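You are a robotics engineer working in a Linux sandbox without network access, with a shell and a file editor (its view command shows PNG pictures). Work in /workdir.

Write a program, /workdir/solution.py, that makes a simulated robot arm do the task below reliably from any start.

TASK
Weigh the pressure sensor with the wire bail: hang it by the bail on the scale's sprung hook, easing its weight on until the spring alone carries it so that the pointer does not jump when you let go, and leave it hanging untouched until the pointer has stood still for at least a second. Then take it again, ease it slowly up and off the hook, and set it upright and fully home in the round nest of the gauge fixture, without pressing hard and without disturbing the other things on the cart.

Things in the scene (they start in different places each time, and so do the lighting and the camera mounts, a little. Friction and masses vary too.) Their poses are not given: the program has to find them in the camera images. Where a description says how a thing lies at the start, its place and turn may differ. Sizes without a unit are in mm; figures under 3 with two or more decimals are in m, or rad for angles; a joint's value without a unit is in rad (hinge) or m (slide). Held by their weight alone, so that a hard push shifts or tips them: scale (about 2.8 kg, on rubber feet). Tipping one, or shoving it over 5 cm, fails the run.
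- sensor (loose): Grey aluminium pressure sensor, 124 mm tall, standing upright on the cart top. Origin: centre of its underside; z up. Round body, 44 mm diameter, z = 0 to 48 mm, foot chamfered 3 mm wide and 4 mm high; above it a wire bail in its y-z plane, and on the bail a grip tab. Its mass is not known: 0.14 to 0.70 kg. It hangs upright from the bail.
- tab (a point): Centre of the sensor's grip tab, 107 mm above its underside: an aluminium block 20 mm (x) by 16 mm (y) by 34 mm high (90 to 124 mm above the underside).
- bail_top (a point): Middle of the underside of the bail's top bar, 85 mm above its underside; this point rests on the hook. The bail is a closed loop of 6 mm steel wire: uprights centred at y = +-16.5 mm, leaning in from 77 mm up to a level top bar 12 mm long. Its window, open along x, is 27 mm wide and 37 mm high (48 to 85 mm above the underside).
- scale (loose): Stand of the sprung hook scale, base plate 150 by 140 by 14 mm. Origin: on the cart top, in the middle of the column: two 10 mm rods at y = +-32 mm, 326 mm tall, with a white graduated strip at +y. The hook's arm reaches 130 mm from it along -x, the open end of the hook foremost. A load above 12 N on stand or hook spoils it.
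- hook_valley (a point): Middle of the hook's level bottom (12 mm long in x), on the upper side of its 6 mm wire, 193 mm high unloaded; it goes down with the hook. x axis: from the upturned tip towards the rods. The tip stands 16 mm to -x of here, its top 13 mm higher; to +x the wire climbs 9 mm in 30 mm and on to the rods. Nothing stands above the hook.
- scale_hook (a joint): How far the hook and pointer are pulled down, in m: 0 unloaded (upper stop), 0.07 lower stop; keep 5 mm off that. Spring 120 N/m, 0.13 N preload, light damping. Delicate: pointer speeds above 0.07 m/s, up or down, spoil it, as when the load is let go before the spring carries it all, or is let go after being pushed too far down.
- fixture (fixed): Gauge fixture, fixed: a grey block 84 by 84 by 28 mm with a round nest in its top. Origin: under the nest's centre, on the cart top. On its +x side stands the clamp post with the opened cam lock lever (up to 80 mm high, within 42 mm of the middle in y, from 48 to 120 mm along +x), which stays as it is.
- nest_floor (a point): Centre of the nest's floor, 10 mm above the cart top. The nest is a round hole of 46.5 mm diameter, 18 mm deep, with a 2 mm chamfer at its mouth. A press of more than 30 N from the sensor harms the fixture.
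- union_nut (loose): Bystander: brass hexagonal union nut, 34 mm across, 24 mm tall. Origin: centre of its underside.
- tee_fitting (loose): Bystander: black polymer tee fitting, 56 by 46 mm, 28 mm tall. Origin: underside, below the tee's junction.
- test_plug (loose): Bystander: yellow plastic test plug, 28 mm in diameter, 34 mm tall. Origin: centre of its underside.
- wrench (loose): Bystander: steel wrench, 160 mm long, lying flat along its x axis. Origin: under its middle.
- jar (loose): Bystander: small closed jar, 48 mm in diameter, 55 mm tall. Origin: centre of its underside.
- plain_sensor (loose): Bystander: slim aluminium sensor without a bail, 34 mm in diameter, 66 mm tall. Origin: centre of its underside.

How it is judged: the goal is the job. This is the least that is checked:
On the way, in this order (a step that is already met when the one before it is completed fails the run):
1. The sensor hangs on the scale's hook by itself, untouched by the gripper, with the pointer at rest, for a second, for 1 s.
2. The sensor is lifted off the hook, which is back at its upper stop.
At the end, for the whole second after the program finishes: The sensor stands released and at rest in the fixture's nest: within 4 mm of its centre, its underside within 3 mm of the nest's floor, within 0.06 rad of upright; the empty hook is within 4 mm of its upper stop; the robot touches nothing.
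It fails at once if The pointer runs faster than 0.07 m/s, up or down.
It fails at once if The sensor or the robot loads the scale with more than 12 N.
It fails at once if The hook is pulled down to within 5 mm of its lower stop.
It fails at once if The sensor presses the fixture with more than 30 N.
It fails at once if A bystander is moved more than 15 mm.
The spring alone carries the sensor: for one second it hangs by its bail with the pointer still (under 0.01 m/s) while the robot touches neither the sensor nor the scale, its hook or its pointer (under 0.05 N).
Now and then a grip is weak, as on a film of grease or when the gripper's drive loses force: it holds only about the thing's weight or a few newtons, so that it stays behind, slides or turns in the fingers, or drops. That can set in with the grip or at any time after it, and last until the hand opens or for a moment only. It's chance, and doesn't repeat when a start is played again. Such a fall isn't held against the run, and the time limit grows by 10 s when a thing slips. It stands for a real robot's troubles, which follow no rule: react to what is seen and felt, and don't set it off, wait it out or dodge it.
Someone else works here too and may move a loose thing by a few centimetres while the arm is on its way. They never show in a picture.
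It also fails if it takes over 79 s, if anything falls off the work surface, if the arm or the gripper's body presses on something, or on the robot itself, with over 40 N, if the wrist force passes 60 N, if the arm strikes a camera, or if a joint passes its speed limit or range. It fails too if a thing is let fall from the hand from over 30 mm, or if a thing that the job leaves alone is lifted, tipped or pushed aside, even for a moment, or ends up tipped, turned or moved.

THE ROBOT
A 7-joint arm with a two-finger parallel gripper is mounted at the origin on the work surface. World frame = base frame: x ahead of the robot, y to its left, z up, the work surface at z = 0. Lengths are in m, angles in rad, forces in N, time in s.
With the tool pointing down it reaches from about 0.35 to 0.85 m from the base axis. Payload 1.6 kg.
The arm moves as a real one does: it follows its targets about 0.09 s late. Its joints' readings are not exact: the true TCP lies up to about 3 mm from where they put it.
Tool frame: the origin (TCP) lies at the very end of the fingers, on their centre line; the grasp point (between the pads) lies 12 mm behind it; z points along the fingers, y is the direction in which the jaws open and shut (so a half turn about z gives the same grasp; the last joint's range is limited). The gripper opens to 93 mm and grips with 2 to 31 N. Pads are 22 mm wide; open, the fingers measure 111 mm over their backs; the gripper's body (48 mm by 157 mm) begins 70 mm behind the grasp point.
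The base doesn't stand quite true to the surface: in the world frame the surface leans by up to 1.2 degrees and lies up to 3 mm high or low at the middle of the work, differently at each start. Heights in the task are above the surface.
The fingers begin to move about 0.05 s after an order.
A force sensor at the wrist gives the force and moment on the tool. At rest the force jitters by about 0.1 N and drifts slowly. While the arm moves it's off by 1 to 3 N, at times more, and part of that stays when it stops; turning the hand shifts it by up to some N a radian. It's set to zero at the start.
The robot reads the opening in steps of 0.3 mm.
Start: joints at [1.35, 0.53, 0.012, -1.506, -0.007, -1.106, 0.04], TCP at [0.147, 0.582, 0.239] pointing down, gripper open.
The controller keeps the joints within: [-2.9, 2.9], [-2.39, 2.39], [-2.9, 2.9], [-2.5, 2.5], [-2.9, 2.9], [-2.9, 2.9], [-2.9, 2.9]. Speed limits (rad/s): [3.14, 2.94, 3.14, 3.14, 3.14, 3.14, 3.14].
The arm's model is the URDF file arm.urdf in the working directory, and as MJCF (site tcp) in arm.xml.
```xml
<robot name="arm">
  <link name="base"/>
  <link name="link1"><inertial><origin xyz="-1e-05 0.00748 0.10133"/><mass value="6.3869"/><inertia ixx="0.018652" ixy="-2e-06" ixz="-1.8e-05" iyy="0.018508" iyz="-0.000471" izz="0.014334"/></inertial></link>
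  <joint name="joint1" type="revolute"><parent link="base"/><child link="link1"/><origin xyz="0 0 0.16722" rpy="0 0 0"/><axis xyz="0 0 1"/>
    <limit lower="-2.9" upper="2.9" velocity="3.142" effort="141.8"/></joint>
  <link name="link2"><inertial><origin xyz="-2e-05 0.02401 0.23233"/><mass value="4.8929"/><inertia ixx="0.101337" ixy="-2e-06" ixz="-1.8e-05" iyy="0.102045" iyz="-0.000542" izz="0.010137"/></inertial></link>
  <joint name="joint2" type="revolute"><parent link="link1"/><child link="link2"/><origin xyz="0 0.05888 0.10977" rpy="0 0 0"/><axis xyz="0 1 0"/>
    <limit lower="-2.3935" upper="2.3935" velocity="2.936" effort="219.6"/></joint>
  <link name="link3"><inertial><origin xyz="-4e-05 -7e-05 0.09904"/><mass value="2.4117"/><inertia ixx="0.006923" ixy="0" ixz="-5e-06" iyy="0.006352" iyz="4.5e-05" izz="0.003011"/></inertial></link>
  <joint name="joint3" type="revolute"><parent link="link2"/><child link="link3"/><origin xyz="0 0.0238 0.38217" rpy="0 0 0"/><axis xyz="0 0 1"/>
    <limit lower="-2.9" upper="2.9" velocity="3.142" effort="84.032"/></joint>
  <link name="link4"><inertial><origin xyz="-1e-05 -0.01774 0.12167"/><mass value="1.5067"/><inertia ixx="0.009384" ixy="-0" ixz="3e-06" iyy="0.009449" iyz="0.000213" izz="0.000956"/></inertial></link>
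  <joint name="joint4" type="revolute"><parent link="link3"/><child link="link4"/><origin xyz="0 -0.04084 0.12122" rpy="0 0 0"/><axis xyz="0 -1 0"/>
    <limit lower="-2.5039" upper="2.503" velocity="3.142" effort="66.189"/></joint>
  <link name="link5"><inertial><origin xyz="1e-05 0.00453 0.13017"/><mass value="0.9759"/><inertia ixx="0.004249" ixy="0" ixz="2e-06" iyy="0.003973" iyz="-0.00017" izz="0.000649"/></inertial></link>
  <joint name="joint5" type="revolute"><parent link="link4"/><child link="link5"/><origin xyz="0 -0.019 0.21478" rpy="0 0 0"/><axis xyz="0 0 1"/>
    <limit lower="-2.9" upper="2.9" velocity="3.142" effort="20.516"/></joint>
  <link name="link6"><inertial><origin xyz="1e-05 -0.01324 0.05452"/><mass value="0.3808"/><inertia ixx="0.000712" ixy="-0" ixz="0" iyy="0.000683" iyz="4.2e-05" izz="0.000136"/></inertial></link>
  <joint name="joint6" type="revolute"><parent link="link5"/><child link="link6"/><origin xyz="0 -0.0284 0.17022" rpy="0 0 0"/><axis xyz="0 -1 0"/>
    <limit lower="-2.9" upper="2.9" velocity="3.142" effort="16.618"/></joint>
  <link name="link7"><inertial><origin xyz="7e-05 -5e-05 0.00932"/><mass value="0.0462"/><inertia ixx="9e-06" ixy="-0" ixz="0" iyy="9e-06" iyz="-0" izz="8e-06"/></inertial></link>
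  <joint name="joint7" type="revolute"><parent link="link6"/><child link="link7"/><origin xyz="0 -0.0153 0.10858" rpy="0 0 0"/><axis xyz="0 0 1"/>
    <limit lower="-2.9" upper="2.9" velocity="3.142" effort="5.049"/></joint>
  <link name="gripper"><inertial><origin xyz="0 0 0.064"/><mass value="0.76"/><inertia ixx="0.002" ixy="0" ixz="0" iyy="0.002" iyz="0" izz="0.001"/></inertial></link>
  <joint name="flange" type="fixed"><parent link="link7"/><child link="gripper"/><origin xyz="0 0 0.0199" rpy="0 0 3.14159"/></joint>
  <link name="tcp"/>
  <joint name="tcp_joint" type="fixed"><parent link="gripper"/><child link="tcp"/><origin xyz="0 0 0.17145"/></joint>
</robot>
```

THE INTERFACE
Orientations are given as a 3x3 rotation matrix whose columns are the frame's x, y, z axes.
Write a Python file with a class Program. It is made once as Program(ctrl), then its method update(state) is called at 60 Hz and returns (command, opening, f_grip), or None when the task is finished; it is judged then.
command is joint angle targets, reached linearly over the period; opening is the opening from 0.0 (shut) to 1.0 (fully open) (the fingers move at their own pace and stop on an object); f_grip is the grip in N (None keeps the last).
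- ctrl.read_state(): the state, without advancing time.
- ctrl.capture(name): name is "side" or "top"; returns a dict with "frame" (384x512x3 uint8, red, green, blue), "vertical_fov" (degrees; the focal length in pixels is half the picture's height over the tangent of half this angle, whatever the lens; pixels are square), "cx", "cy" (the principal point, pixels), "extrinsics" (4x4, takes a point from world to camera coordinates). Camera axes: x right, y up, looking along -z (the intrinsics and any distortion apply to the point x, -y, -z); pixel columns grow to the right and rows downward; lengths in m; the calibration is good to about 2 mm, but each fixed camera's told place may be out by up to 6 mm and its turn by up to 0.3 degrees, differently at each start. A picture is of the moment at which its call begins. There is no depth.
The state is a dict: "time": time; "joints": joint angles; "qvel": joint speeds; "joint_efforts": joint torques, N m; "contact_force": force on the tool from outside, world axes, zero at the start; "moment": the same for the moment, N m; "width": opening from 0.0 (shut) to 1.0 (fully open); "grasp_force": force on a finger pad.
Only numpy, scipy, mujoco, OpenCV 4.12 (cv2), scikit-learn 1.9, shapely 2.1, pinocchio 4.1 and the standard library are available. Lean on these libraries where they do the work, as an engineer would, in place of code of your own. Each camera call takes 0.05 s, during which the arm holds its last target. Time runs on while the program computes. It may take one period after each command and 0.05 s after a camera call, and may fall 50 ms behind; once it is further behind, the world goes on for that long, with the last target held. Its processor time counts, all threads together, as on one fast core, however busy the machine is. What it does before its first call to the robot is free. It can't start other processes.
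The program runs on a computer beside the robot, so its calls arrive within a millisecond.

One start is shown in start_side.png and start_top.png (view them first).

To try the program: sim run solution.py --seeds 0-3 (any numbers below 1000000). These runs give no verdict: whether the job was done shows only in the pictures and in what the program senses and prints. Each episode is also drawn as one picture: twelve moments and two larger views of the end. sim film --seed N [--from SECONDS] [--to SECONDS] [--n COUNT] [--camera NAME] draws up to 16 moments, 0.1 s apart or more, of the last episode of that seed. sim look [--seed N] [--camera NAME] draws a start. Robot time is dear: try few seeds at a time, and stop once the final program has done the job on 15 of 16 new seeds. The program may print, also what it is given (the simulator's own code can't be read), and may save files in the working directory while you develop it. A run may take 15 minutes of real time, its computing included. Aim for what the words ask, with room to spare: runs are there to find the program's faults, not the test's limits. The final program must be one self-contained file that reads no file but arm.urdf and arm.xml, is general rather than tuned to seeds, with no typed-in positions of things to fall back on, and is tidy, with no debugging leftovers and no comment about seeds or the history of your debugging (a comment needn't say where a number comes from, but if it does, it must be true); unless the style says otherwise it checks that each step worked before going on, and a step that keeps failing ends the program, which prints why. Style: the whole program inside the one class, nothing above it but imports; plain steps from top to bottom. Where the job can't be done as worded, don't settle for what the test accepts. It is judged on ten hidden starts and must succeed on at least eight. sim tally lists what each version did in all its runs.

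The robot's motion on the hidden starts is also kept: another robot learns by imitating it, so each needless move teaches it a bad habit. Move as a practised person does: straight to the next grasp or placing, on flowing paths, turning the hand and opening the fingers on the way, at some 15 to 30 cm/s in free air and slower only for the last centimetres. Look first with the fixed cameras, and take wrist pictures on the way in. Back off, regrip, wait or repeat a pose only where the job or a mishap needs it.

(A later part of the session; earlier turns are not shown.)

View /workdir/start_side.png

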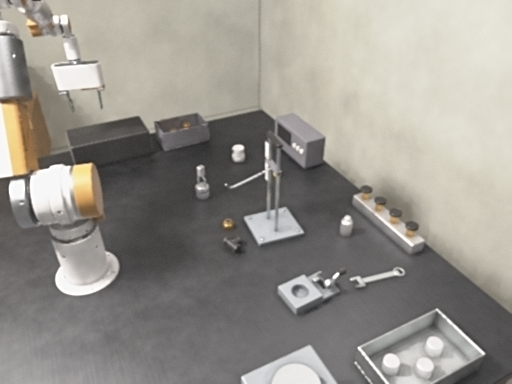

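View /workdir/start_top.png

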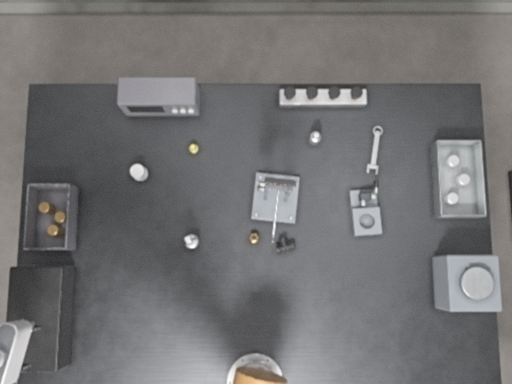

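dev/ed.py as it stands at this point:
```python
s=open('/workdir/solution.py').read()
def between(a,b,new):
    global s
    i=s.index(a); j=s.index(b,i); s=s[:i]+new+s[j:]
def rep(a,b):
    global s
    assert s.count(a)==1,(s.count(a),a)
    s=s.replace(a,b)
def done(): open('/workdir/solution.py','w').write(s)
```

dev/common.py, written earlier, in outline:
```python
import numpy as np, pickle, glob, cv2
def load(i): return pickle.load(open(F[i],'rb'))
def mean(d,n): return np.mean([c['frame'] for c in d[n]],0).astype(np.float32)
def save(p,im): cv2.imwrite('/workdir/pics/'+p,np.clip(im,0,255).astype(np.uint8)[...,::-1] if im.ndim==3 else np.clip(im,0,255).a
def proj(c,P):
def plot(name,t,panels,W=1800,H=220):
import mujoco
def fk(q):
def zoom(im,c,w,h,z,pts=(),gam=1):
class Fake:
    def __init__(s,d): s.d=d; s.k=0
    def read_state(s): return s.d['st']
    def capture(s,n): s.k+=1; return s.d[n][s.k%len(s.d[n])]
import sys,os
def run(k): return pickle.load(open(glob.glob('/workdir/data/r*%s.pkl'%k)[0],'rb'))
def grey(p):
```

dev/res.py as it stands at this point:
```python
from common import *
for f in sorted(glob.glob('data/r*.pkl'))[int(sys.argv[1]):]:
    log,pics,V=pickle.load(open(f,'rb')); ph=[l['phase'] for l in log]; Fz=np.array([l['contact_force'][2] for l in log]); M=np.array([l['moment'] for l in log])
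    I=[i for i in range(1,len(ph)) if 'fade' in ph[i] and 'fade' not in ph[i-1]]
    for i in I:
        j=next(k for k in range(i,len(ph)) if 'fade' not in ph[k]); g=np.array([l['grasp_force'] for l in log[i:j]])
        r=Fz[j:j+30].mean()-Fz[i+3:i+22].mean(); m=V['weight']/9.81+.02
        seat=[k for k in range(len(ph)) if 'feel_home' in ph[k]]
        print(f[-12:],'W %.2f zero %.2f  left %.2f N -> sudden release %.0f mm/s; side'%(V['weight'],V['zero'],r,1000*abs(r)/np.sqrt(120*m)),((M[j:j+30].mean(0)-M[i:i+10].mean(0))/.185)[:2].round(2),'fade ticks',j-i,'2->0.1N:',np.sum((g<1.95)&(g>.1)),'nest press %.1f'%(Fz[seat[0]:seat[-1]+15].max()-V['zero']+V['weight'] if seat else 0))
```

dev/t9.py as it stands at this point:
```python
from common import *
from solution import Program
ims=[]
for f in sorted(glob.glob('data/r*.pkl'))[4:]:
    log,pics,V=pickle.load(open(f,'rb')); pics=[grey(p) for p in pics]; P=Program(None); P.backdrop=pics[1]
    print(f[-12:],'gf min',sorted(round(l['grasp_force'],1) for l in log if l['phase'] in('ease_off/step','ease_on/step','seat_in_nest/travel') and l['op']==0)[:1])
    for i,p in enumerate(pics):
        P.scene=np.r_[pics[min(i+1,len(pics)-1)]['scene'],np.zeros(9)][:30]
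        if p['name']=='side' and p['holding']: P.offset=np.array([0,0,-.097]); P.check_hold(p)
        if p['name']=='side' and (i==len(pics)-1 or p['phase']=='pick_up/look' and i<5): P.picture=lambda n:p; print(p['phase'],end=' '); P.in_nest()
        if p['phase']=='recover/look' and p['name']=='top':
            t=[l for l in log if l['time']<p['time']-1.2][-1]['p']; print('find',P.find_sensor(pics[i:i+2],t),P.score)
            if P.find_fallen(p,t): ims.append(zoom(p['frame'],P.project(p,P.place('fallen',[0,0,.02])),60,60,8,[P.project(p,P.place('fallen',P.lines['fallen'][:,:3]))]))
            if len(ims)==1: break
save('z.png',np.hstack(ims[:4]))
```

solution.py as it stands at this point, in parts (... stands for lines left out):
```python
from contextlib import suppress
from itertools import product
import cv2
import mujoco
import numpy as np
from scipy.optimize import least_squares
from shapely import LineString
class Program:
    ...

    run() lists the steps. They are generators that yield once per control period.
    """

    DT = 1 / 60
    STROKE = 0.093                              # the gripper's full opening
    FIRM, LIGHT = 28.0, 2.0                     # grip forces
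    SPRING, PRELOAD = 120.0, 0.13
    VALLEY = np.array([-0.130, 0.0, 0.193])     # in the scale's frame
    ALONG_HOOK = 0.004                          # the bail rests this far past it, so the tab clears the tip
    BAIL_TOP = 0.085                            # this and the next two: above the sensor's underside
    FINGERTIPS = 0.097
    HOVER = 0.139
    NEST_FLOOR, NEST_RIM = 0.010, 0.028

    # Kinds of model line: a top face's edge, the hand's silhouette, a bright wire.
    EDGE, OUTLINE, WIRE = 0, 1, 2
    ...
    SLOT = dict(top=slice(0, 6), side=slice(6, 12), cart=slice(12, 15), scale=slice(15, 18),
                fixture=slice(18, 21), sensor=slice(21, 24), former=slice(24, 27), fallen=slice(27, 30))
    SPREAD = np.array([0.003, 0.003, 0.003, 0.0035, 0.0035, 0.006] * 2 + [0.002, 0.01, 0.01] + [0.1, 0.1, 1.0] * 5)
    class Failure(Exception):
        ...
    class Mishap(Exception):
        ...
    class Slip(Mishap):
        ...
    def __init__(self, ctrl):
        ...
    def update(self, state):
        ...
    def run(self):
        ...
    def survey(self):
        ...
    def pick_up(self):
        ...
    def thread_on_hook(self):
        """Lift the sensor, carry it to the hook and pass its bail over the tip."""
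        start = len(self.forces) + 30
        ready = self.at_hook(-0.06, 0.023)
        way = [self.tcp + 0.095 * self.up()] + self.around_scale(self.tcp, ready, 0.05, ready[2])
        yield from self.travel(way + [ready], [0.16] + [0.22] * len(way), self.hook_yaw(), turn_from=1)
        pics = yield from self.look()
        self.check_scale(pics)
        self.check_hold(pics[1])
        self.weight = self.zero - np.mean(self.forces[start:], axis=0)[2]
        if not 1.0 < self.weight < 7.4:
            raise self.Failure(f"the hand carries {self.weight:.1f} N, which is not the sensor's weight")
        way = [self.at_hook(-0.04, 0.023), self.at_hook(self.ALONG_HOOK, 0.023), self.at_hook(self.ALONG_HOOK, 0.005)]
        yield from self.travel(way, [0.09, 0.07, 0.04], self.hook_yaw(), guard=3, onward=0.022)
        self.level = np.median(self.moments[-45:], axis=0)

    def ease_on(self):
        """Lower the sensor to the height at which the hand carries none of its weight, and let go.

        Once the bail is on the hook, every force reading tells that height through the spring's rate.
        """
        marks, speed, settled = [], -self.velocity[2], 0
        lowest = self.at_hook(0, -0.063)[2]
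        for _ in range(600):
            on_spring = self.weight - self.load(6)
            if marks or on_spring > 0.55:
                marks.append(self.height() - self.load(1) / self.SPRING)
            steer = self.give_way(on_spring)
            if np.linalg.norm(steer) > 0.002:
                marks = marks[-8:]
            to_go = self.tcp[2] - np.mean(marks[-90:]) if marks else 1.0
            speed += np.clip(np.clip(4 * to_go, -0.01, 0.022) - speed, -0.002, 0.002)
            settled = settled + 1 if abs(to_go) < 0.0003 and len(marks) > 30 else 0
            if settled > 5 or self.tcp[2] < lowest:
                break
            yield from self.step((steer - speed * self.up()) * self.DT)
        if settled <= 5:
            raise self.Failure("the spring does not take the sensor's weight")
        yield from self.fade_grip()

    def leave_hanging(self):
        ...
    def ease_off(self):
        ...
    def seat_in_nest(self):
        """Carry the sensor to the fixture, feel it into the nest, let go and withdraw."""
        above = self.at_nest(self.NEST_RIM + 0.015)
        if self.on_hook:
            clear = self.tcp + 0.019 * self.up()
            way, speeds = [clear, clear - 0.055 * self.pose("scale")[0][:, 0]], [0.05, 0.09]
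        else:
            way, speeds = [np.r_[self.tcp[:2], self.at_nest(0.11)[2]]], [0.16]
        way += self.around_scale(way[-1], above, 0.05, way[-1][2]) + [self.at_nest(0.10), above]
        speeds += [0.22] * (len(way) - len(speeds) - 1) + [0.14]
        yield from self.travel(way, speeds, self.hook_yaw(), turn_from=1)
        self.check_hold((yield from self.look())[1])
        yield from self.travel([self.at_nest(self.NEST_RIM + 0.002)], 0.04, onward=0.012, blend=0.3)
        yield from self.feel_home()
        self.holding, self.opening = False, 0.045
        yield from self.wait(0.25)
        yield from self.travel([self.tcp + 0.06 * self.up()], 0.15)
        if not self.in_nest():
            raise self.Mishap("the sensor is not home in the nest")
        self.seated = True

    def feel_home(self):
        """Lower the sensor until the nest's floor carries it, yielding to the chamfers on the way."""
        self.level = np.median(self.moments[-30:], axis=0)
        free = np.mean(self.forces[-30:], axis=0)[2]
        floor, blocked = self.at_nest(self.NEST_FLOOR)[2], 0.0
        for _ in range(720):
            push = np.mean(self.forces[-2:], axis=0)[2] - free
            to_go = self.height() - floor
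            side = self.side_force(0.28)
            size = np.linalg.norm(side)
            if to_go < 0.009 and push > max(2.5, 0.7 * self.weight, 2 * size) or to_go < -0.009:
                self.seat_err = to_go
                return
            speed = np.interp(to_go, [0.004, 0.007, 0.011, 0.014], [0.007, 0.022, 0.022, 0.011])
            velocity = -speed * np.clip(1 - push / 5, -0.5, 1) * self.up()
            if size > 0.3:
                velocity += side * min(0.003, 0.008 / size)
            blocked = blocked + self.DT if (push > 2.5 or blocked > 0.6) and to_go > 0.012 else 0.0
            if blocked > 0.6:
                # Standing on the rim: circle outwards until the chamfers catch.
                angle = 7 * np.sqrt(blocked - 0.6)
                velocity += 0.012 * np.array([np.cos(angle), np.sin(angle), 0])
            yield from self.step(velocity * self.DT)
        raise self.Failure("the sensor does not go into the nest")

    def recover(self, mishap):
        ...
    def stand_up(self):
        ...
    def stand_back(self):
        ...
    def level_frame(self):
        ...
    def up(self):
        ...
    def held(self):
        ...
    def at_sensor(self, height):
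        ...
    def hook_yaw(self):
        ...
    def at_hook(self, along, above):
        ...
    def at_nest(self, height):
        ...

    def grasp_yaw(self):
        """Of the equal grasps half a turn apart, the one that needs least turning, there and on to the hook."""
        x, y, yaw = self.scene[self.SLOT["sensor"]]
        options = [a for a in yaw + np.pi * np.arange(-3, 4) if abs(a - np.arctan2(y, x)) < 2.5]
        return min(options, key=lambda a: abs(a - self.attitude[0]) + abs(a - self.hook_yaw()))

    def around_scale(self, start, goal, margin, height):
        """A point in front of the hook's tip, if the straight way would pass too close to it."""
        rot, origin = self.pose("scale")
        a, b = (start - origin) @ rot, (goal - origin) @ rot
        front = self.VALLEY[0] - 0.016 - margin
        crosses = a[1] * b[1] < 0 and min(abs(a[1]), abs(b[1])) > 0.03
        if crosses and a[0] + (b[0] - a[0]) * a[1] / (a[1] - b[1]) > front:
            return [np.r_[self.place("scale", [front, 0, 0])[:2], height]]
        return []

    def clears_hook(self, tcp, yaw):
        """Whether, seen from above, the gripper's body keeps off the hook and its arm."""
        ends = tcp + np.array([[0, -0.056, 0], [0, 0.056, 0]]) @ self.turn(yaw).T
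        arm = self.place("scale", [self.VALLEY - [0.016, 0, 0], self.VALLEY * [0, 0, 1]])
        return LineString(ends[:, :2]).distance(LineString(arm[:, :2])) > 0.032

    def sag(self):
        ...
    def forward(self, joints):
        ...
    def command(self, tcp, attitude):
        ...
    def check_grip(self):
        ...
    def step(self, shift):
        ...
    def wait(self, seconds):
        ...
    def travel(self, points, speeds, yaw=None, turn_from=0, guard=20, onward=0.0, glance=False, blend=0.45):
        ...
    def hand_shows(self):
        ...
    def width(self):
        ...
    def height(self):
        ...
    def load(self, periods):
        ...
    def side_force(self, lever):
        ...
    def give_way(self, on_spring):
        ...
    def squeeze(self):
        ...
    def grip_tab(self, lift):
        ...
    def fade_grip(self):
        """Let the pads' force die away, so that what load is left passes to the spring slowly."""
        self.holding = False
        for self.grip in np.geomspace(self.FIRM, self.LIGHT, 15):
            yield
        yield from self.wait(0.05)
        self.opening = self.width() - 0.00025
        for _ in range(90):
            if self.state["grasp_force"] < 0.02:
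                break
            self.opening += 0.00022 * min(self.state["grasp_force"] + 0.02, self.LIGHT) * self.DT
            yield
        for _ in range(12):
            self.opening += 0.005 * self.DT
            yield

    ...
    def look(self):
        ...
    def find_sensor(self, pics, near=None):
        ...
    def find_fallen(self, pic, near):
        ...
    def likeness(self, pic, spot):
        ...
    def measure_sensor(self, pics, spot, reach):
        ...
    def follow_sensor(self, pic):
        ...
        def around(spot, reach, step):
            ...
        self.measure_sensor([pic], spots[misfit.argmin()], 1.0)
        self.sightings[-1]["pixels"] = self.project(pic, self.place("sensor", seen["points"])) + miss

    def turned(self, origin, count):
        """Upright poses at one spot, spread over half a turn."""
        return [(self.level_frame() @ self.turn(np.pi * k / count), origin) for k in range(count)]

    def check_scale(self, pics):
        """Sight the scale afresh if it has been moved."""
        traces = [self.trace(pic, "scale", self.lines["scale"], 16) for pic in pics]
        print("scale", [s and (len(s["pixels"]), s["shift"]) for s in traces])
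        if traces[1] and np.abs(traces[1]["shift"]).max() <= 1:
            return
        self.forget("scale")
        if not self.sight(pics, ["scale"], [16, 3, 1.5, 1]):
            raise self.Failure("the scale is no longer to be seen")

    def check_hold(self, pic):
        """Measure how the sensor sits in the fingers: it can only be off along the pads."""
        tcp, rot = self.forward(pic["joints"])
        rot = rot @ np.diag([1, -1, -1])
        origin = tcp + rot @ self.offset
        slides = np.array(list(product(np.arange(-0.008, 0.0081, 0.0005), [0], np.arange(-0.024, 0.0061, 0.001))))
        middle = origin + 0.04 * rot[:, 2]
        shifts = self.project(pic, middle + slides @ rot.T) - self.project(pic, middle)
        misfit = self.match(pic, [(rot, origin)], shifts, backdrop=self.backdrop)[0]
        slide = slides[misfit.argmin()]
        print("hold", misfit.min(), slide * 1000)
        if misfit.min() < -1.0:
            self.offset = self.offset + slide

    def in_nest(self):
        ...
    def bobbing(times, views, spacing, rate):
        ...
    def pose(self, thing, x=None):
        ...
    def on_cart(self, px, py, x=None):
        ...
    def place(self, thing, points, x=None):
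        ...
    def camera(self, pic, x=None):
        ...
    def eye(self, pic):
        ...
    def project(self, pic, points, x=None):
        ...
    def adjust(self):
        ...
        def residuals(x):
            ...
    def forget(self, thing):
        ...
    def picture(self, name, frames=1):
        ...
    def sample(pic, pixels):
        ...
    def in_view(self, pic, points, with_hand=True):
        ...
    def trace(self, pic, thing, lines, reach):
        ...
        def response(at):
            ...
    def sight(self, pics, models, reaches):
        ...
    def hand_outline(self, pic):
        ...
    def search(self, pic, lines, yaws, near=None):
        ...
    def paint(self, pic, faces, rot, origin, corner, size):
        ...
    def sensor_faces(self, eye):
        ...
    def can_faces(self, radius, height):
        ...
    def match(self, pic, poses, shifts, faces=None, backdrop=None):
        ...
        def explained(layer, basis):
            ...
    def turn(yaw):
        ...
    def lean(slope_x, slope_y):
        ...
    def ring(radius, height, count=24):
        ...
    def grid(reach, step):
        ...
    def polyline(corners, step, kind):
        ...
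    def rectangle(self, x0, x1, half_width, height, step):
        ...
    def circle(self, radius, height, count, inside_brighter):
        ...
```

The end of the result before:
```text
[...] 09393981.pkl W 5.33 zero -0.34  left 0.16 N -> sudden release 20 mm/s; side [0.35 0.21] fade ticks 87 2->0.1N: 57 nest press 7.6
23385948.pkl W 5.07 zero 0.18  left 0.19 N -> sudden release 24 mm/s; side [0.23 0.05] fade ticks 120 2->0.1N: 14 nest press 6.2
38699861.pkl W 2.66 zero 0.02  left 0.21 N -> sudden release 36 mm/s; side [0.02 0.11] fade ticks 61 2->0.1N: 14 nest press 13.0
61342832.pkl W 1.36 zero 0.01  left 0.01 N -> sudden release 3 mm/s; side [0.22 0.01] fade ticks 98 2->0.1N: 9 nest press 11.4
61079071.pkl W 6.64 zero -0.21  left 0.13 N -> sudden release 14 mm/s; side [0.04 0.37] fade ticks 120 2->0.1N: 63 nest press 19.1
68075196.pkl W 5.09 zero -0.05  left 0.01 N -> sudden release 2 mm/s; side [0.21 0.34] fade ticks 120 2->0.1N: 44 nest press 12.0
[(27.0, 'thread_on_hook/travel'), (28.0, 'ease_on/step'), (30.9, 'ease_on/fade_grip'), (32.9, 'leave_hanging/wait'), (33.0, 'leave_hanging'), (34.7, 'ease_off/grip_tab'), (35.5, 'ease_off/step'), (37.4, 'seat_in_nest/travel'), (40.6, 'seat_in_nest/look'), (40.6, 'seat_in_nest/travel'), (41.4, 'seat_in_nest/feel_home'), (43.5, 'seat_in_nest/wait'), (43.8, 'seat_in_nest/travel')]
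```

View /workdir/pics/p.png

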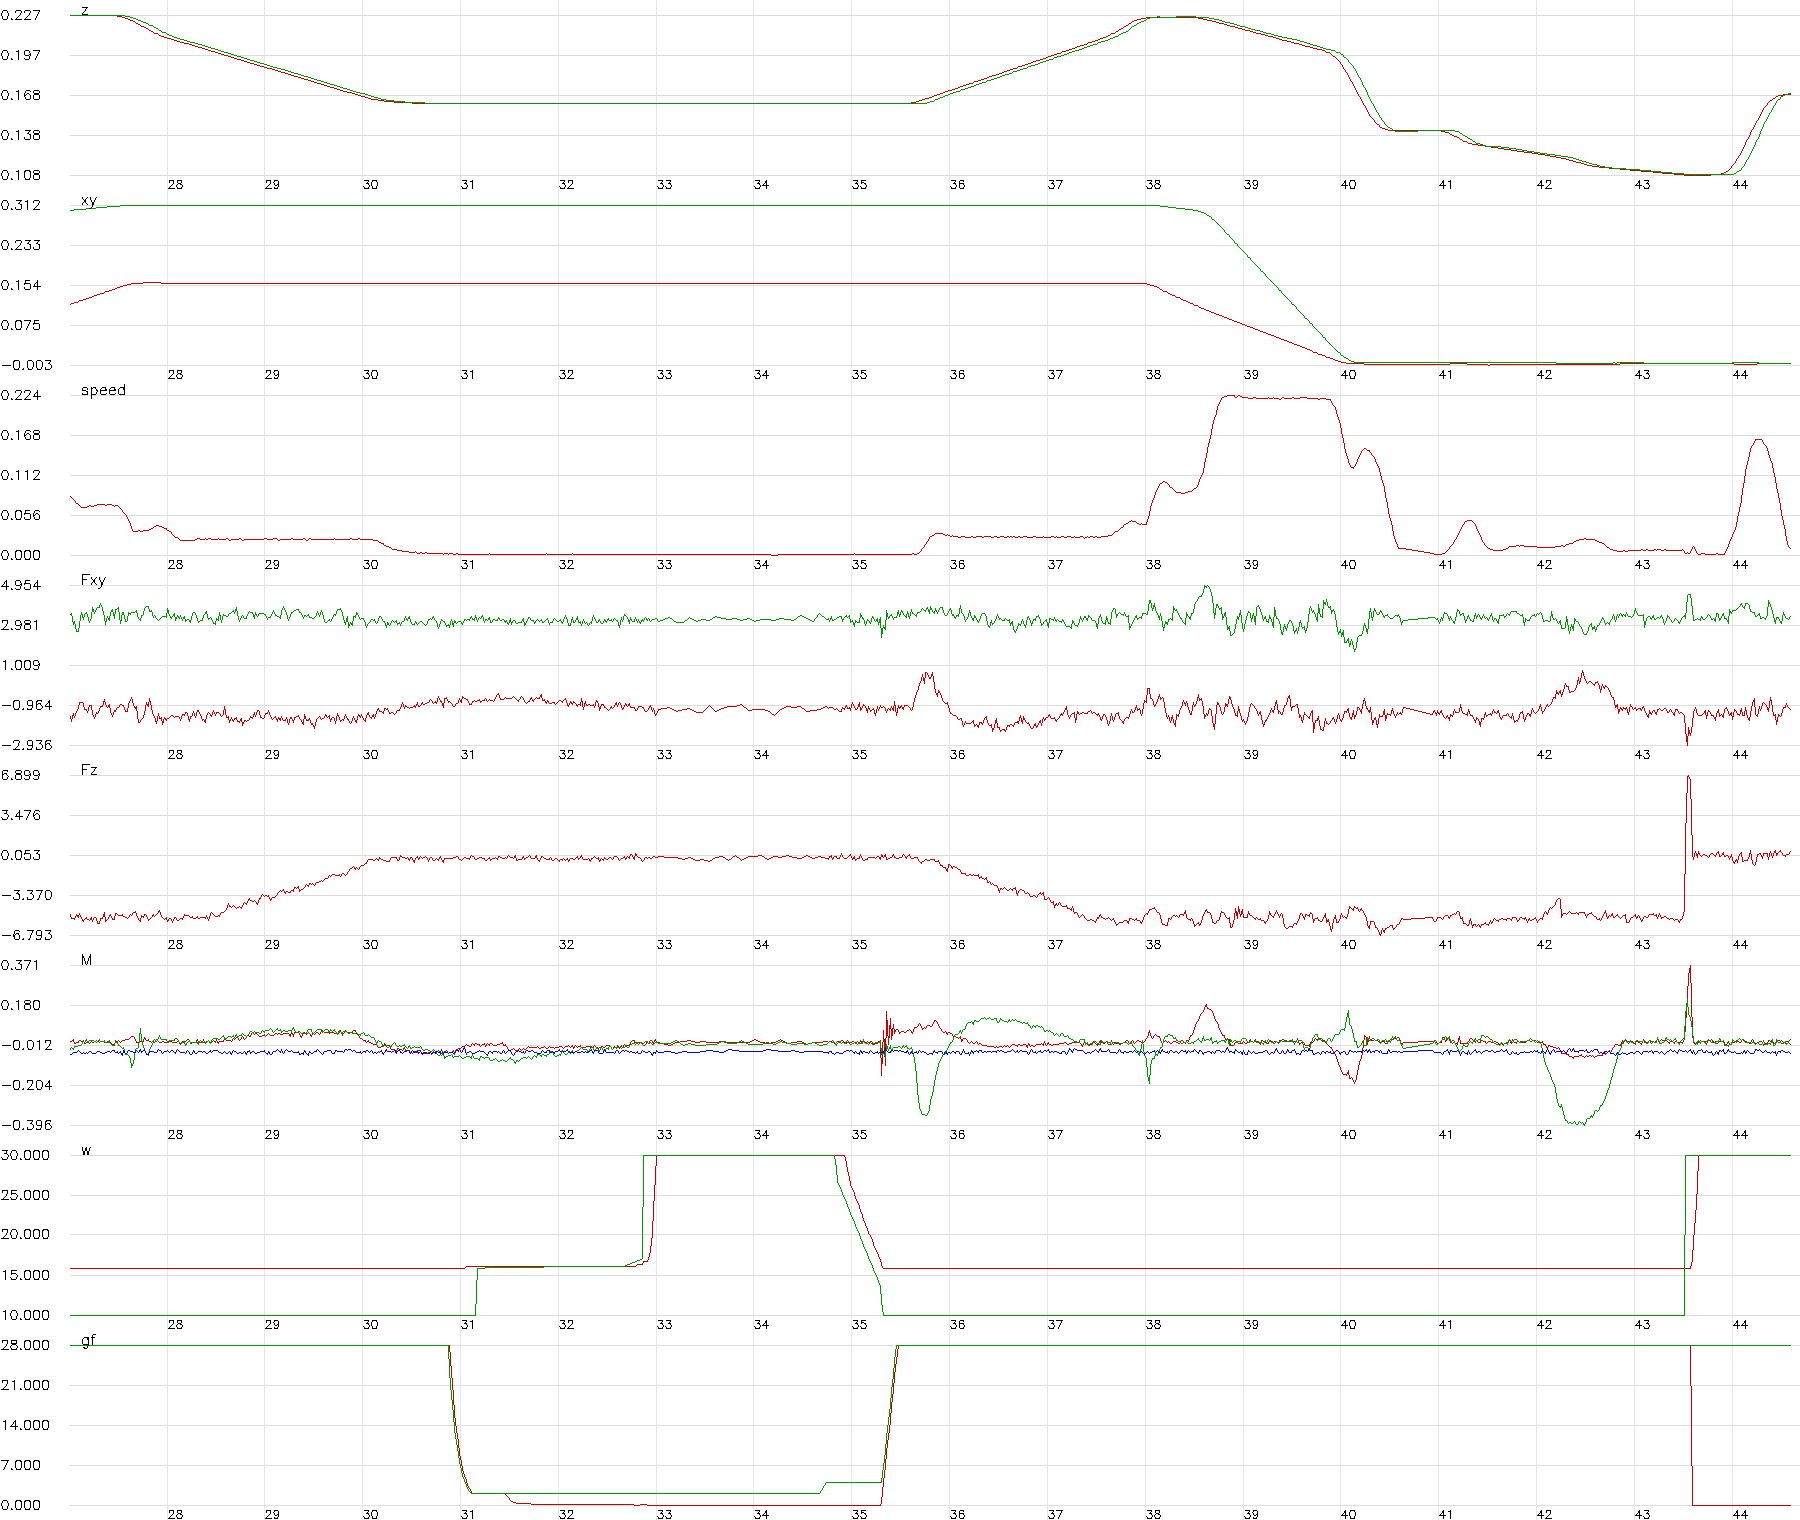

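```bash
cd /workdir/dev; python - <<'E'
from ed import *
rep("    SPRING, PRELOAD = 120.0, 0.13\n","    SPRING, PRELOAD, DAMPING = 120.0, 0.13, 2.0\n")
rep("self.height() - self.load(1) / self.SPRING","self.height() - (self.load(1) + self.DAMPING * speed) / self.SPRING")
rep("np.clip(4 * to_go, -0.01, 0.022)","np.clip(5 * to_go, -0.01, 0.022)")
rep("abs(to_go) < 0.0003","abs(to_go) < 0.0002")
rep("for _ in range(90):","for _ in range(66):")
rep("np.interp(to_go, [0.004, 0.007, 0.011, 0.014], [0.007, 0.022, 0.022, 0.011])","np.interp(to_go, [0.005, 0.009], [0.007, 0.012])")
rep("self.at_nest(0.10), above","self.at_nest(0.11), above")
between("    def check_scale","    def check_hold",'''    def check_scale(self, pics):
        """Sight the scale afresh if it has been moved."""
        seen = self.trace(pics[1], "scale", self.lines["scale"], 16)
        if seen and np.abs(seen["shift"]).max() <= 1:
            return
        self.forget("scale")
        yaw, tries = self.hook_yaw(), []
        for change in np.linspace(-0.3, 0.3, 7):
            self.scene[self.SLOT["scale"]][2] = yaw + change
            seen = self.trace(pics[1], "scale", self.lines["scale"], 16)
            tries.append((seen["weight"].sum() if seen else 0, yaw + change))
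        self.scene[self.SLOT["scale"]][2] = max(tries)[1]
        self.sight(pics[1:], ["scale"], [16, 3])
        self.forget("scale")
        if not self.sight(pics, ["scale"], [2, 1]):
            raise self.Failure("the scale is no longer to be seen")

''')
done()
E
cat > t10.py <<'E'
from common import *
from solution import Program
import copy,time
rng=np.random.default_rng(0)
for f in sorted(glob.glob('data/r*.pkl'))[4:]:
    log,pics,V=pickle.load(open(f,'rb')); pics=[grey(p) for p in pics]
    if not any(p['phase']=='thread_on_hook/look' for p in pics): continue
    P=Program(None); it=iter(pics); P.picture=lambda *a:next(it); P.wait=lambda t:iter(()); P.survey()
    for ph in('pick_up/look','thread_on_hook/look'):
        it=iter([p for p in pics if p['phase']==ph]); P.holding=ph[0]=='t'
        try: next(P.look())
        except StopIteration as e: L=e.value
    x0=P.scene.copy(); S=list(P.sightings); v0=P.place('scale',P.VALLEY); o=[]
    for k in range(4):
        P.scene=x0.copy(); P.sightings=list(S); a=rng.uniform(0,6.28); P.scene[15:18]+=[.03*np.cos(a),.03*np.sin(a),rng.uniform(-.25,.25)]; t=time.time()
        P.check_scale(L); o.append(np.linalg.norm(P.place('scale',P.VALLEY)-v0)*1000)
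    print(f[-12:],np.round(o,1),round(time.time()-t,2))
E
OMP_NUM_THREADS=1 python t10.py | grep pkl
cat > mc.py <<'E'
from common import *
from solution import Program
rng=np.random.default_rng(1)
class M(Program):
    def survey(s): s.footing=0
    def look(s): yield; return [None,None]
    def follow_sensor(s,p): pass
    check_scale=check_hold=follow_sensor
    def in_nest(s): return True
    def leave_hanging(s): s.weighed=True; yield
    def ease_on(s): s.holding=False; yield from s.wait(.1)
    def ease_off(s): s.holding=True; yield
    def feel_home(s): yield
def seg(P,a,b):
    t=np.clip((P-a)@(b-a)/np.sum((b-a)**2),0,1); return np.linalg.norm(P-a-t[:,None]*(b-a),axis=1).min()
body=np.array([(x,y,z) for x in(-.025,0,.025) for y in np.linspace(-.079,.079,7) for z in(.082,.12,.172)]+[(x,y,z) for x in(-.011,.011) for y in(-.04,0,.04) for z in(0,.04)])
out=[]
for n in range(250):
    P=M(None); sd=rng.choice([-1,1]); sc=np.array([rng.uniform(.54,.72),rng.uniform(-.11,.17),rng.uniform(-.44,.44)]); hook=sc[:2]-.13*np.array([np.cos(sc[2]),np.sin(sc[2])])
    def draw(sd):
        for _ in range(999):
            p=np.array([rng.uniform(.35,.61),sd*rng.uniform(.08,.42)])
            if np.linalg.norm(p-hook)>.16 and np.linalg.norm(p-sc[:2])>.19 and np.hypot(*p)>.42 and (p[1]-hook[1])*sd>.12: return p
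    P.scene[15:18]=sc; P.scene[18:21]=*draw(-sd),rng.uniform(-.36,.36); P.scene[21:24]=*draw(sd),rng.uniform(0,np.pi)
    q=np.array([1.35,.53,.012,-1.506,-.007,-1.106,.04]); w=1; Q=[];c=[1,1,1,1]; t=0
    while True:
        r=P.update(dict(time=t,joints=q,contact_force=np.array([0,0,-3.*P.holding]),moment=np.zeros(3),width=max(w,.016/.093),grasp_force=28)); t+=1/60
        if r is None: break
        q,w=r[0],r[1]; Q.append(q)
        if len(Q)%3: continue
        R,o=P.pose('scale'); B=(body@P.turn(P.attitude[0]).T+P.tcp-o)@R; loc=(P.tcp-o)@R
        c[0]=min(c[0],seg(B,np.array([0,-.06,.34]),np.array([0,.06,.34])),seg(B,np.array([0,.05,0]),np.array([0,.05,.34])),seg(B,np.array([0,-.035,0]),np.array([0,-.035,.34])))
        if abs(loc[1])>.01 or not(P.holding or P.on_hook):
            c[1]=min(c[1],seg(B,np.array([-.146,0,.203]),np.array([0,0,.228])))
            if P.holding: c[2]=min(c[2],seg(np.array([loc-[0,0,z] for z in(0,.02,.04)]),np.array([-.146,0,.203]),np.array([0,0,.228]))-.02)
        if P.holding:
            R,o=P.pose('fixture'); l=(P.tcp-[0,0,.097]-o)@R
            if .048-.022<l[0]<.142 and abs(l[1])<.064: c[3]=min(c[3],l[2]-.08)
    Q=np.array(Q); out.append(np.r_[P.seated,c,np.abs(Q).max(0),np.abs(np.diff(Q,axis=0)).max()*60])
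out=np.array(out); print('ok, column, hook-hand, hook-sensor, lever\n',np.sort(out[:,:5],0)[:4],'\nq max, speed',out[:,5:].max(0))
E
OMP_NUM_THREADS=1 python mc.py | sort | uniq -c | sort -rn | head -20
```

```text
91061437.pkl [1.2 1.2 1.3 1.2] 0.24
14044036.pkl [0.4 0.4 0.4 0.4] 0.27
91575795.pkl [0.1 0.1 0.1 0.1] 0.24
76009749.pkl [0.2 0.2 0.2 0.2] 0.25
09393981.pkl [0.2 0.2 0.2 1.6] 0.27
23385948.pkl [1.4 1.3 1.3 1.3] 0.23
38699861.pkl [1.1 1.  1.1 1.2] 0.28
61342832.pkl [1.  1.  0.9 0.9] 0.23
61079071.pkl [0.4 0.4 0.4 0.4] 0.24
68075196.pkl [0.3 0.3 6.8 0.4] 0.27
      5 Done: the sensor was weighed and stands in the nest.
Traceback (most recent call last):
  File "/workdir/dev/mc.py", line 27, in <module>
    r=P.update(dict(time=t,joints=q,contact_force=np.array([0,0,-3.*P.holding]),moment=np.zeros(3),width=max(w,.016/.093),grasp_force=28)); t+=1/60
  File "/workdir/solution.py", line 79, in update
    next(self.steps)
    ~~~~^^^^^^^^^^^^
  File "/workdir/solution.py", line 98, in run
    yield from self.pick_up()
  File "/workdir/solution.py", line 141, in pick_up
    yield from self.travel(way + [above], [0.28] * len(way) + [0.17], self.grasp_yaw(), glance=True)
  File "/workdir/solution.py", line 469, in travel
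    self.glances.append(self.picture("top"))
                        ~~~~~~~~~~~~^^^^^^^
  File "/workdir/solution.py", line 743, in picture
    joints = self.ctrl.read_state()["joints"]
             ^^^^^^^^^^^^^^^^^^^^
AttributeError: 'NoneType' object has no attribute 'read_state'
```

```bash
cd /workdir/dev; sed -i 's/check_scale=check_hold=/picture=check_scale=check_hold=/' mc.py; OMP_NUM_THREADS=1 python mc.py > mc.out; grep -E "Done|Stop|Mish" mc.out | sort | uniq -c; tail -7 mc.out
```

```text
    250 Done: the sensor was weighed and stands in the nest.
Done: the sensor was weighed and stands in the nest.
ok, column, hook-hand, hook-sensor, lever
 [[1.    0.003 0.009 0.003 0.033]
 [1.    0.004 0.015 0.003 0.033]
 [1.    0.005 0.017 0.004 0.033]
 [1.    0.007 0.017 0.004 0.034]] 
q max, speed [1.35  0.893 0.012 2.34  0.011 1.235 2.408 1.873]
```

```bash
cd /workdir/dev; python - <<'E'
s=open('mc.py').read()
s=s.replace("        R,o=P.pose('scale'); B=","        c0=list(c); R,o=P.pose('scale'); B=")
s=s.replace("    Q=np.array(Q);","""        for k in range(3):
            if c[k]<c0[k]: ph[k]=(P.steps.gi_yieldfrom.gi_code.co_name,loc.round(3))
    R,o=P.pose('scale')
    for k in range(3):
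        if c[k]<.025: print('low',k,round(c[k],3),ph[k],'sensor',((P.pose('sensor')[1]-o)@R)[:2],'fix',((P.pose('fixture')[1]-o)@R)[:2],sc)
    Q=np.array(Q);""").replace("Q=[];","Q=[];ph={};")
open('mc.py','w').write(s)
E
OMP_NUM_THREADS=1 python mc.py | grep low | sort | head -60; python - <<'E'
from common import *
from solution import Program
o=[]
for i in range(24):
    P=Program(Fake(load(i))); P.survey(); R,t=P.pose('scale'); o.append(np.r_[((P.pose('sensor')[1]-t)@R)[:2],((P.pose('fixture')[1]-t)@R)[:2],P.score])
print(np.array(o).T.round(2))
E
```

```text
low 0 0.003 ('pick_up', array([ 0.006, -0.124,  0.219])) sensor [ 0.091 -0.167] fix [-0.129  0.344] [ 0.555  0.021 -0.41 ]
low 0 0.004 ('seat_in_nest', array([-0.029,  0.138,  0.219])) sensor [-0.047 -0.199] fix [0.133 0.285] [0.569 0.054 0.381]
low 0 0.005 ('seat_in_nest', array([-0.03 ,  0.127,  0.215])) sensor [-0.05  -0.262] fix [0.053 0.197] [ 0.59  -0.046  0.217]
low 0 0.007 ('seat_in_nest', array([-0.03 , -0.139,  0.215])) sensor [-0.133  0.293] fix [ 0.045 -0.208] [ 0.574 -0.    -0.236]
low 0 0.008 ('seat_in_nest', array([-0.031, -0.14 ,  0.215])) sensor [-0.041  0.27 ] fix [ 0.041 -0.207] [ 0.584  0.055 -0.215]
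low 0 0.008 ('seat_in_nest', array([-0.032,  0.141,  0.216])) sensor [ 0.017 -0.429] fix [0.057 0.225] [0.542 0.022 0.078]
low 0 0.014 ('seat_in_nest', array([-0.037,  0.146,  0.218])) sensor [-0.098 -0.28 ] fix [0.104 0.289] [0.576 0.029 0.385]
low 0 0.017 ('thread_on_hook', array([-0.041,  0.146,  0.209])) sensor [0.094 0.278] fix [-0.262 -0.221] [ 0.588 -0.016  0.34 ]
low 0 0.021 ('seat_in_nest', array([-0.037,  0.156,  0.215])) sensor [-0.226 -0.516] fix [0.037 0.235] [0.596 0.131 0.168]
low 0 0.023 ('thread_on_hook', array([-0.038,  0.152,  0.207])) sensor [0.073 0.263] fix [-0.179 -0.299] [0.62  0.071 0.391]
low 0 0.024 ('thread_on_hook', array([-0.061, -0.145,  0.213])) sensor [ 0.114 -0.341] fix [-0.183  0.164] [ 0.546  0.077 -0.154]
low 1 0.009 ('thread_on_hook', array([-0.115, -0.045,  0.218])) sensor [ 0.091 -0.167] fix [-0.129  0.344] [ 0.555  0.021 -0.41 ]
low 1 0.015 ('thread_on_hook', array([-0.135,  0.05 ,  0.219])) sensor [0.021 0.191] fix [-0.124 -0.263] [0.59  0.044 0.051]
low 1 0.017 ('thread_on_hook', array([-0.143,  0.046,  0.222])) sensor [0.094 0.278] fix [-0.262 -0.221] [ 0.588 -0.016  0.34 ]
low 1 0.017 ('thread_on_hook', array([-0.146,  0.044,  0.222])) sensor [0.073 0.263] fix [-0.179 -0.299] [0.62  0.071 0.391]
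low 1 0.017 ('thread_on_hook', array([-0.17 ,  0.036,  0.221])) sensor [-0.093  0.175] fix [-0.149 -0.193] [ 0.668 -0.049 -0.157]
low 1 0.018 ('seat_in_nest', array([-0.131,  0.043,  0.225])) sensor [-0.05  -0.262] fix [0.053 0.197] [ 0.59  -0.046  0.217]
low 1 0.018 ('thread_on_hook', array([-0.144, -0.049,  0.222])) sensor [ 0.065 -0.272] fix [-0.116  0.233] [ 0.587  0.03  -0.178]
low 1 0.018 ('thread_on_hook', array([-0.16 ,  0.04 ,  0.222])) sensor [-0.007  0.244] fix [-0.044 -0.495] [ 0.548  0.133 -0.146]
low 1 0.018 ('thread_on_hook', array([-0.165,  0.045,  0.219])) sensor [-0.087  0.184] fix [ 0.084 -0.482] [ 0.542  0.072 -0.207]
low 1 0.018 ('thread_on_hook', array([-0.166,  0.036,  0.222])) sensor [-0.058  0.197] fix [-0.154 -0.539] [0.563 0.163 0.283]
low 1 0.018 ('thread_on_hook', array([-0.172,  0.039,  0.22 ])) sensor [-0.106  0.182] fix [-0.261 -0.31 ] [0.558 0.037 0.313]
low 1 0.019 ('seat_in_nest', array([-0.135, -0.042,  0.225])) sensor [-0.133  0.293] fix [ 0.045 -0.208] [ 0.574 -0.    -0.236]
low 1 0.019 ('seat_in_nest', array([-0.135, -0.043,  0.225])) sensor [-0.041  0.27 ] fix [ 0.041 -0.207] [ 0.584  0.055 -0.215]
low 1 0.019 ('seat_in_nest', array([-0.136,  0.043,  0.226])) sensor [ 0.017 -0.429] fix [0.057 0.225] [0.542 0.022 0.078]
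low 1 0.019 ('thread_on_hook', array([-0.142, -0.048,  0.222])) sensor [ 0.084 -0.276] fix [-0.271  0.24 ] [ 0.582  0.003 -0.198]
low 1 0.019 ('thread_on_hook', array([-0.149, -0.047,  0.223])) sensor [ 0.114 -0.341] fix [-0.183  0.164] [ 0.546  0.077 -0.154]
low 1 0.019 ('thread_on_hook', array([-0.151, -0.043,  0.222])) sensor [ 0.062 -0.278] fix [-0.267  0.323] [ 0.606 -0.04  -0.342]
low 1 0.019 ('thread_on_hook', array([-0.157,  0.044,  0.222])) sensor [0.002 0.252] fix [ 0.033 -0.411] [ 0.541  0.167 -0.026]
low 1 0.019 ('thread_on_hook', array([-0.157, -0.046,  0.22 ])) sensor [-0.047 -0.199] fix [0.133 0.285] [0.569 0.054 0.381]
low 1 0.019 ('thread_on_hook', array([-0.158,  0.044,  0.221])) sensor [-0.025  0.226] fix [-0.184 -0.402] [0.606 0.047 0.357]
low 1 0.019 ('thread_on_hook', array([-0.159,  0.041,  0.222])) sensor [0.007 0.262] fix [-0.278 -0.307] [0.624 0.158 0.345]
low 1 0.019 ('thread_on_hook', array([-0.164,  0.048,  0.219])) sensor [-0.083  0.193] fix [ 0.059 -0.507] [ 0.579  0.138 -0.39 ]
low 1 0.019 ('thread_on_hook', array([-0.166,  0.037,  0.222])) sensor [-0.049  0.22 ] fix [ 0.014 -0.258] [ 0.556 -0.006 -0.152]
low 1 0.019 ('thread_on_hook', array([-0.172,  0.035,  0.222])) sensor [-0.081  0.219] fix [-0.235 -0.222] [0.64  0.105 0.001]
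low 1 0.02 ('seat_in_nest', array([-0.137,  0.044,  0.227])) sensor [-0.098 -0.28 ] fix [0.104 0.289] [0.576 0.029 0.385]
low 1 0.02 ('seat_in_nest', array([-0.141,  0.043,  0.226])) sensor [-0.226 -0.516] fix [0.037 0.235] [0.596 0.131 0.168]
low 1 0.02 ('seat_in_nest', array([-0.141,  0.048,  0.225])) sensor [-0.369 -0.297] fix [-0.015  0.201] [0.629 0.002 0.295]
low 1 0.02 ('seat_in_nest', array([-0.145,  0.046,  0.225])) sensor [-0.146 -0.308] fix [-0.026  0.198] [0.607 0.083 0.088]
low 1 0.02 ('thread_on_hook', array([-0.162,  0.045,  0.221])) sensor [-0.053  0.225] fix [-0.046 -0.253] [ 0.588 -0.104 -0.186]
low 1 0.02 ('thread_on_hook', array([-0.164,  0.044,  0.222])) sensor [-0.03   0.265] fix [-0.316 -0.092] [ 0.701 -0.034  0.428]
low 1 0.02 ('thread_on_hook', array([-0.166,  0.049,  0.219])) sensor [-0.09   0.201] fix [-0.227 -0.389] [0.635 0.116 0.288]
low 1 0.02 ('thread_on_hook', array([-0.167,  0.043,  0.221])) sensor [-0.061  0.237] fix [-0.198 -0.506] [0.57  0.157 0.106]
low 1 0.02 ('thread_on_hook', array([-0.168,  0.039,  0.222])) sensor [-0.053  0.242] fix [-0.18  -0.218] [0.581 0.166 0.356]
low 1 0.02 ('thread_on_hook', array([-0.169,  0.037,  0.223])) sensor [-0.045  0.259] fix [-0.1   -0.358] [ 0.614  0.035 -0.109]
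low 1 0.02 ('thread_on_hook', array([-0.171,  0.042,  0.221])) sensor [-0.097  0.207] fix [-0.07  -0.281] [ 0.622 -0.107  0.017]
low 1 0.021 ('seat_in_nest', array([-0.143,  0.049,  0.224])) sensor [-0.089 -0.346] fix [-0.035  0.187] [ 0.572  0.066 -0.267]
low 1 0.021 ('seat_in_nest', array([-0.148,  0.048,  0.224])) sensor [-0.104 -0.296] fix [-0.054  0.185] [0.575 0.165 0.045]
low 1 0.021 ('thread_on_hook', array([-0.146, -0.05 ,  0.221])) sensor [ 0.041 -0.263] fix [-0.118  0.219] [ 0.558  0.014 -0.153]
low 1 0.021 ('thread_on_hook', array([-0.157,  0.048,  0.222])) sensor [0.022 0.305] fix [-0.276 -0.39 ] [0.579 0.034 0.223]
low 1 0.021 ('thread_on_hook', array([-0.159,  0.043,  0.223])) sensor [0.045 0.323] fix [-0.212 -0.47 ] [0.574 0.079 0.062]
low 1 0.021 ('thread_on_hook', array([-0.16 ,  0.043,  0.223])) sensor [0.049 0.337] fix [-0.097 -0.266] [0.596 0.073 0.385]
low 1 0.021 ('thread_on_hook', array([-0.16 ,  0.048,  0.222])) sensor [-0.022  0.266] fix [-0.069 -0.291] [ 0.546 -0.059 -0.187]
low 1 0.021 ('thread_on_hook', array([-0.161,  0.049,  0.221])) sensor [-0.032  0.269] fix [-0.248 -0.387] [0.669 0.079 0.193]
low 1 0.021 ('thread_on_hook', array([-0.162,  0.041,  0.224])) sensor [0.061 0.357] fix [-0.273 -0.159] [0.555 0.017 0.393]
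low 1 0.021 ('thread_on_hook', array([-0.163, -0.042,  0.223])) sensor [ 0.018 -0.325] fix [-0.075  0.291] [ 0.585 -0.082 -0.021]
low 1 0.021 ('thread_on_hook', array([-0.165, -0.051,  0.218])) sensor [-0.097 -0.186] fix [-0.122  0.518] [ 0.63  -0.1    0.293]
low 1 0.021 ('thread_on_hook', array([-0.167,  0.039,  0.224])) sensor [0.032 0.376] fix [-0.128 -0.295] [ 0.563 -0.048  0.055]
low 1 0.021 ('thread_on_hook', array([-0.167, -0.048,  0.22 ])) sensor [-0.08  -0.228] fix [-0.115  0.448] [ 0.658 -0.108  0.01 ]
low 1 0.021 ('thread_on_hook', array([-0.169,  0.041,  0.223])) sensor [-0.02   0.325] fix [-0.016 -0.252] [ 0.592 -0.066  0.011]
[[-0.25 -0.16 -0.   -0.13 -0.3  -0.23 -0.25 -0.21 -0.21 -0.14 -0.1  -0.03 -0.23 -0.26 -0.03 -0.24 -0.19 -0.19 -0.09 -0.17 -0.1   0.   -0.13  0.07]
 [-0.32 -0.23 -0.27 -0.35  0.15 -0.29  0.36  0.54 -0.24  0.21 -0.24  0.42 -0.24 -0.19  0.23 -0.04 -0.15  0.03  0.2   0.18  0.17  0.27 -0.22  0.32]
 [-0.13 -0.36 -0.16 -0.31 -0.23 -0.07 -0.29 -0.25 -0.25 -0.35 -0.25 -0.07 -0.31 -0.14 -0.16 -0.17 -0.14 -0.23 -0.06 -0.11 -0.08 -0.1  -0.18 -0.13]
 [ 0.2   0.11  0.17  0.08 -0.43  0.36 -0.23 -0.18  0.29 -0.26  0.18 -0.21  0.25  0.26 -0.26 -0.34  0.28 -0.39 -0.53 -0.18 -0.22 -0.39  0.22 -0.12]
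 [ 4.05  3.4   3.44  4.4   2.91  4.08  5.5   3.27  5.2   4.88  4.9   4.58  3.72  4.08  4.2   3.83  3.97  4.74  3.18  5.25  2.62  3.58  4.88  3.72]]
```

```bash
cd /workdir/dev; python - <<'E'
from ed import *
import ed,re
between("    def around_scale","    def clears_hook",'''    def around_scale(self, start, goal, height):
        """The corners, if any, of the shortest way that passes in front of the scale's column and hook."""
        rot, origin = self.pose("scale")
        here, end = (start - origin) @ rot, (goal - origin) @ rot
        way = []
        while True:
            ahead = [c for c in self.KEEP_OUT if (c[1] - here[1]) * (end[1] - c[1]) > 0]
            here = min([end] + ahead, key=lambda c: np.arctan2(c[0] - here[0], abs(c[1] - here[1])))
            if here is end:
                return way
            way.append(np.r_[self.place("scale", here)[:2], height])

''')
rep("    BAIL_TOP = 0.085 ","    KEEP_OUT = [(-0.06, -0.17, 0), (-0.195, -0.06, 0), (-0.195, 0.06, 0), (-0.06, 0.17, 0)]\n    BAIL_TOP = 0.085 ")
ed.s=re.sub(r"(around_scale\([^,]+, [^,]+), 0\.0[59],",r"\1,",ed.s)
rep("self.at_hook(-0.06, 0.023)","self.at_hook(-0.068, 0.023)")
rep("clear - 0.055 *","clear - 0.068 *")
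rep("[0.05, 0.09]","[0.05, 0.11]")
rep("[0.09, 0.07, 0.04]","[0.11, 0.07, 0.04]")
ed.s=re.sub(r'\n *print\("(hover|follow|hold|nest|fallen|scale)".*','',ed.s)
ed.s=re.sub(r'\n *self\.(score|seat_err) = .*','',ed.s)
done()
E
grep -n "around_scale\|print(" ../solution.py; sed -i 's/c\[k\]<.025/c[k]<.02/' mc.py;  OMP_NUM_THREADS=1 python mc.py > mc.out; grep -E "Done|Stop|Mish" mc.out | sort | uniq -c; grep low mc.out | head; tail -6 mc.out
```

```text
84:            print("Stopped:", why)
108:                print(f"Mishap at {self.state['time']:.1f} s: {what}.")
113:        print("Done: the sensor was weighed and stands in the nest.")
138:            way = self.around_scale(self.tcp, above, max(self.tcp[2], 0.24))
154:        way = [self.tcp + 0.095 * self.up()] + self.around_scale(self.tcp, ready, ready[2])
212:        print(f"The sensor weighs about {self.weight / 9.81:.2f} kg.")
239:        way += self.around_scale(way[-1], above, way[-1][2]) + [self.at_nest(0.11), above]
331:        way = self.around_scale(self.tcp, over, 0.25) + [over]
347:        way[1:1] = self.around_scale(way[0], way[1], 0.25)
381:    def around_scale(self, start, goal, height):
    250 Done: the sensor was weighed and stands in the nest.
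low 0 0.002 ('pick_up', array([ 0.006, -0.135,  0.219])) sensor [ 0.091 -0.167] fix [-0.129  0.344] [ 0.555  0.021 -0.41 ]
ok, column, hook-hand, hook-sensor, lever
 [[1.    0.002 0.021 0.028 0.033]
 [1.    0.038 0.033 0.028 0.033]
 [1.    0.041 0.033 0.028 0.034]
 [1.    0.041 0.034 0.028 0.034]] 
q max, speed [1.35  0.893 0.012 2.34  0.011 1.234 2.408 1.886]
```

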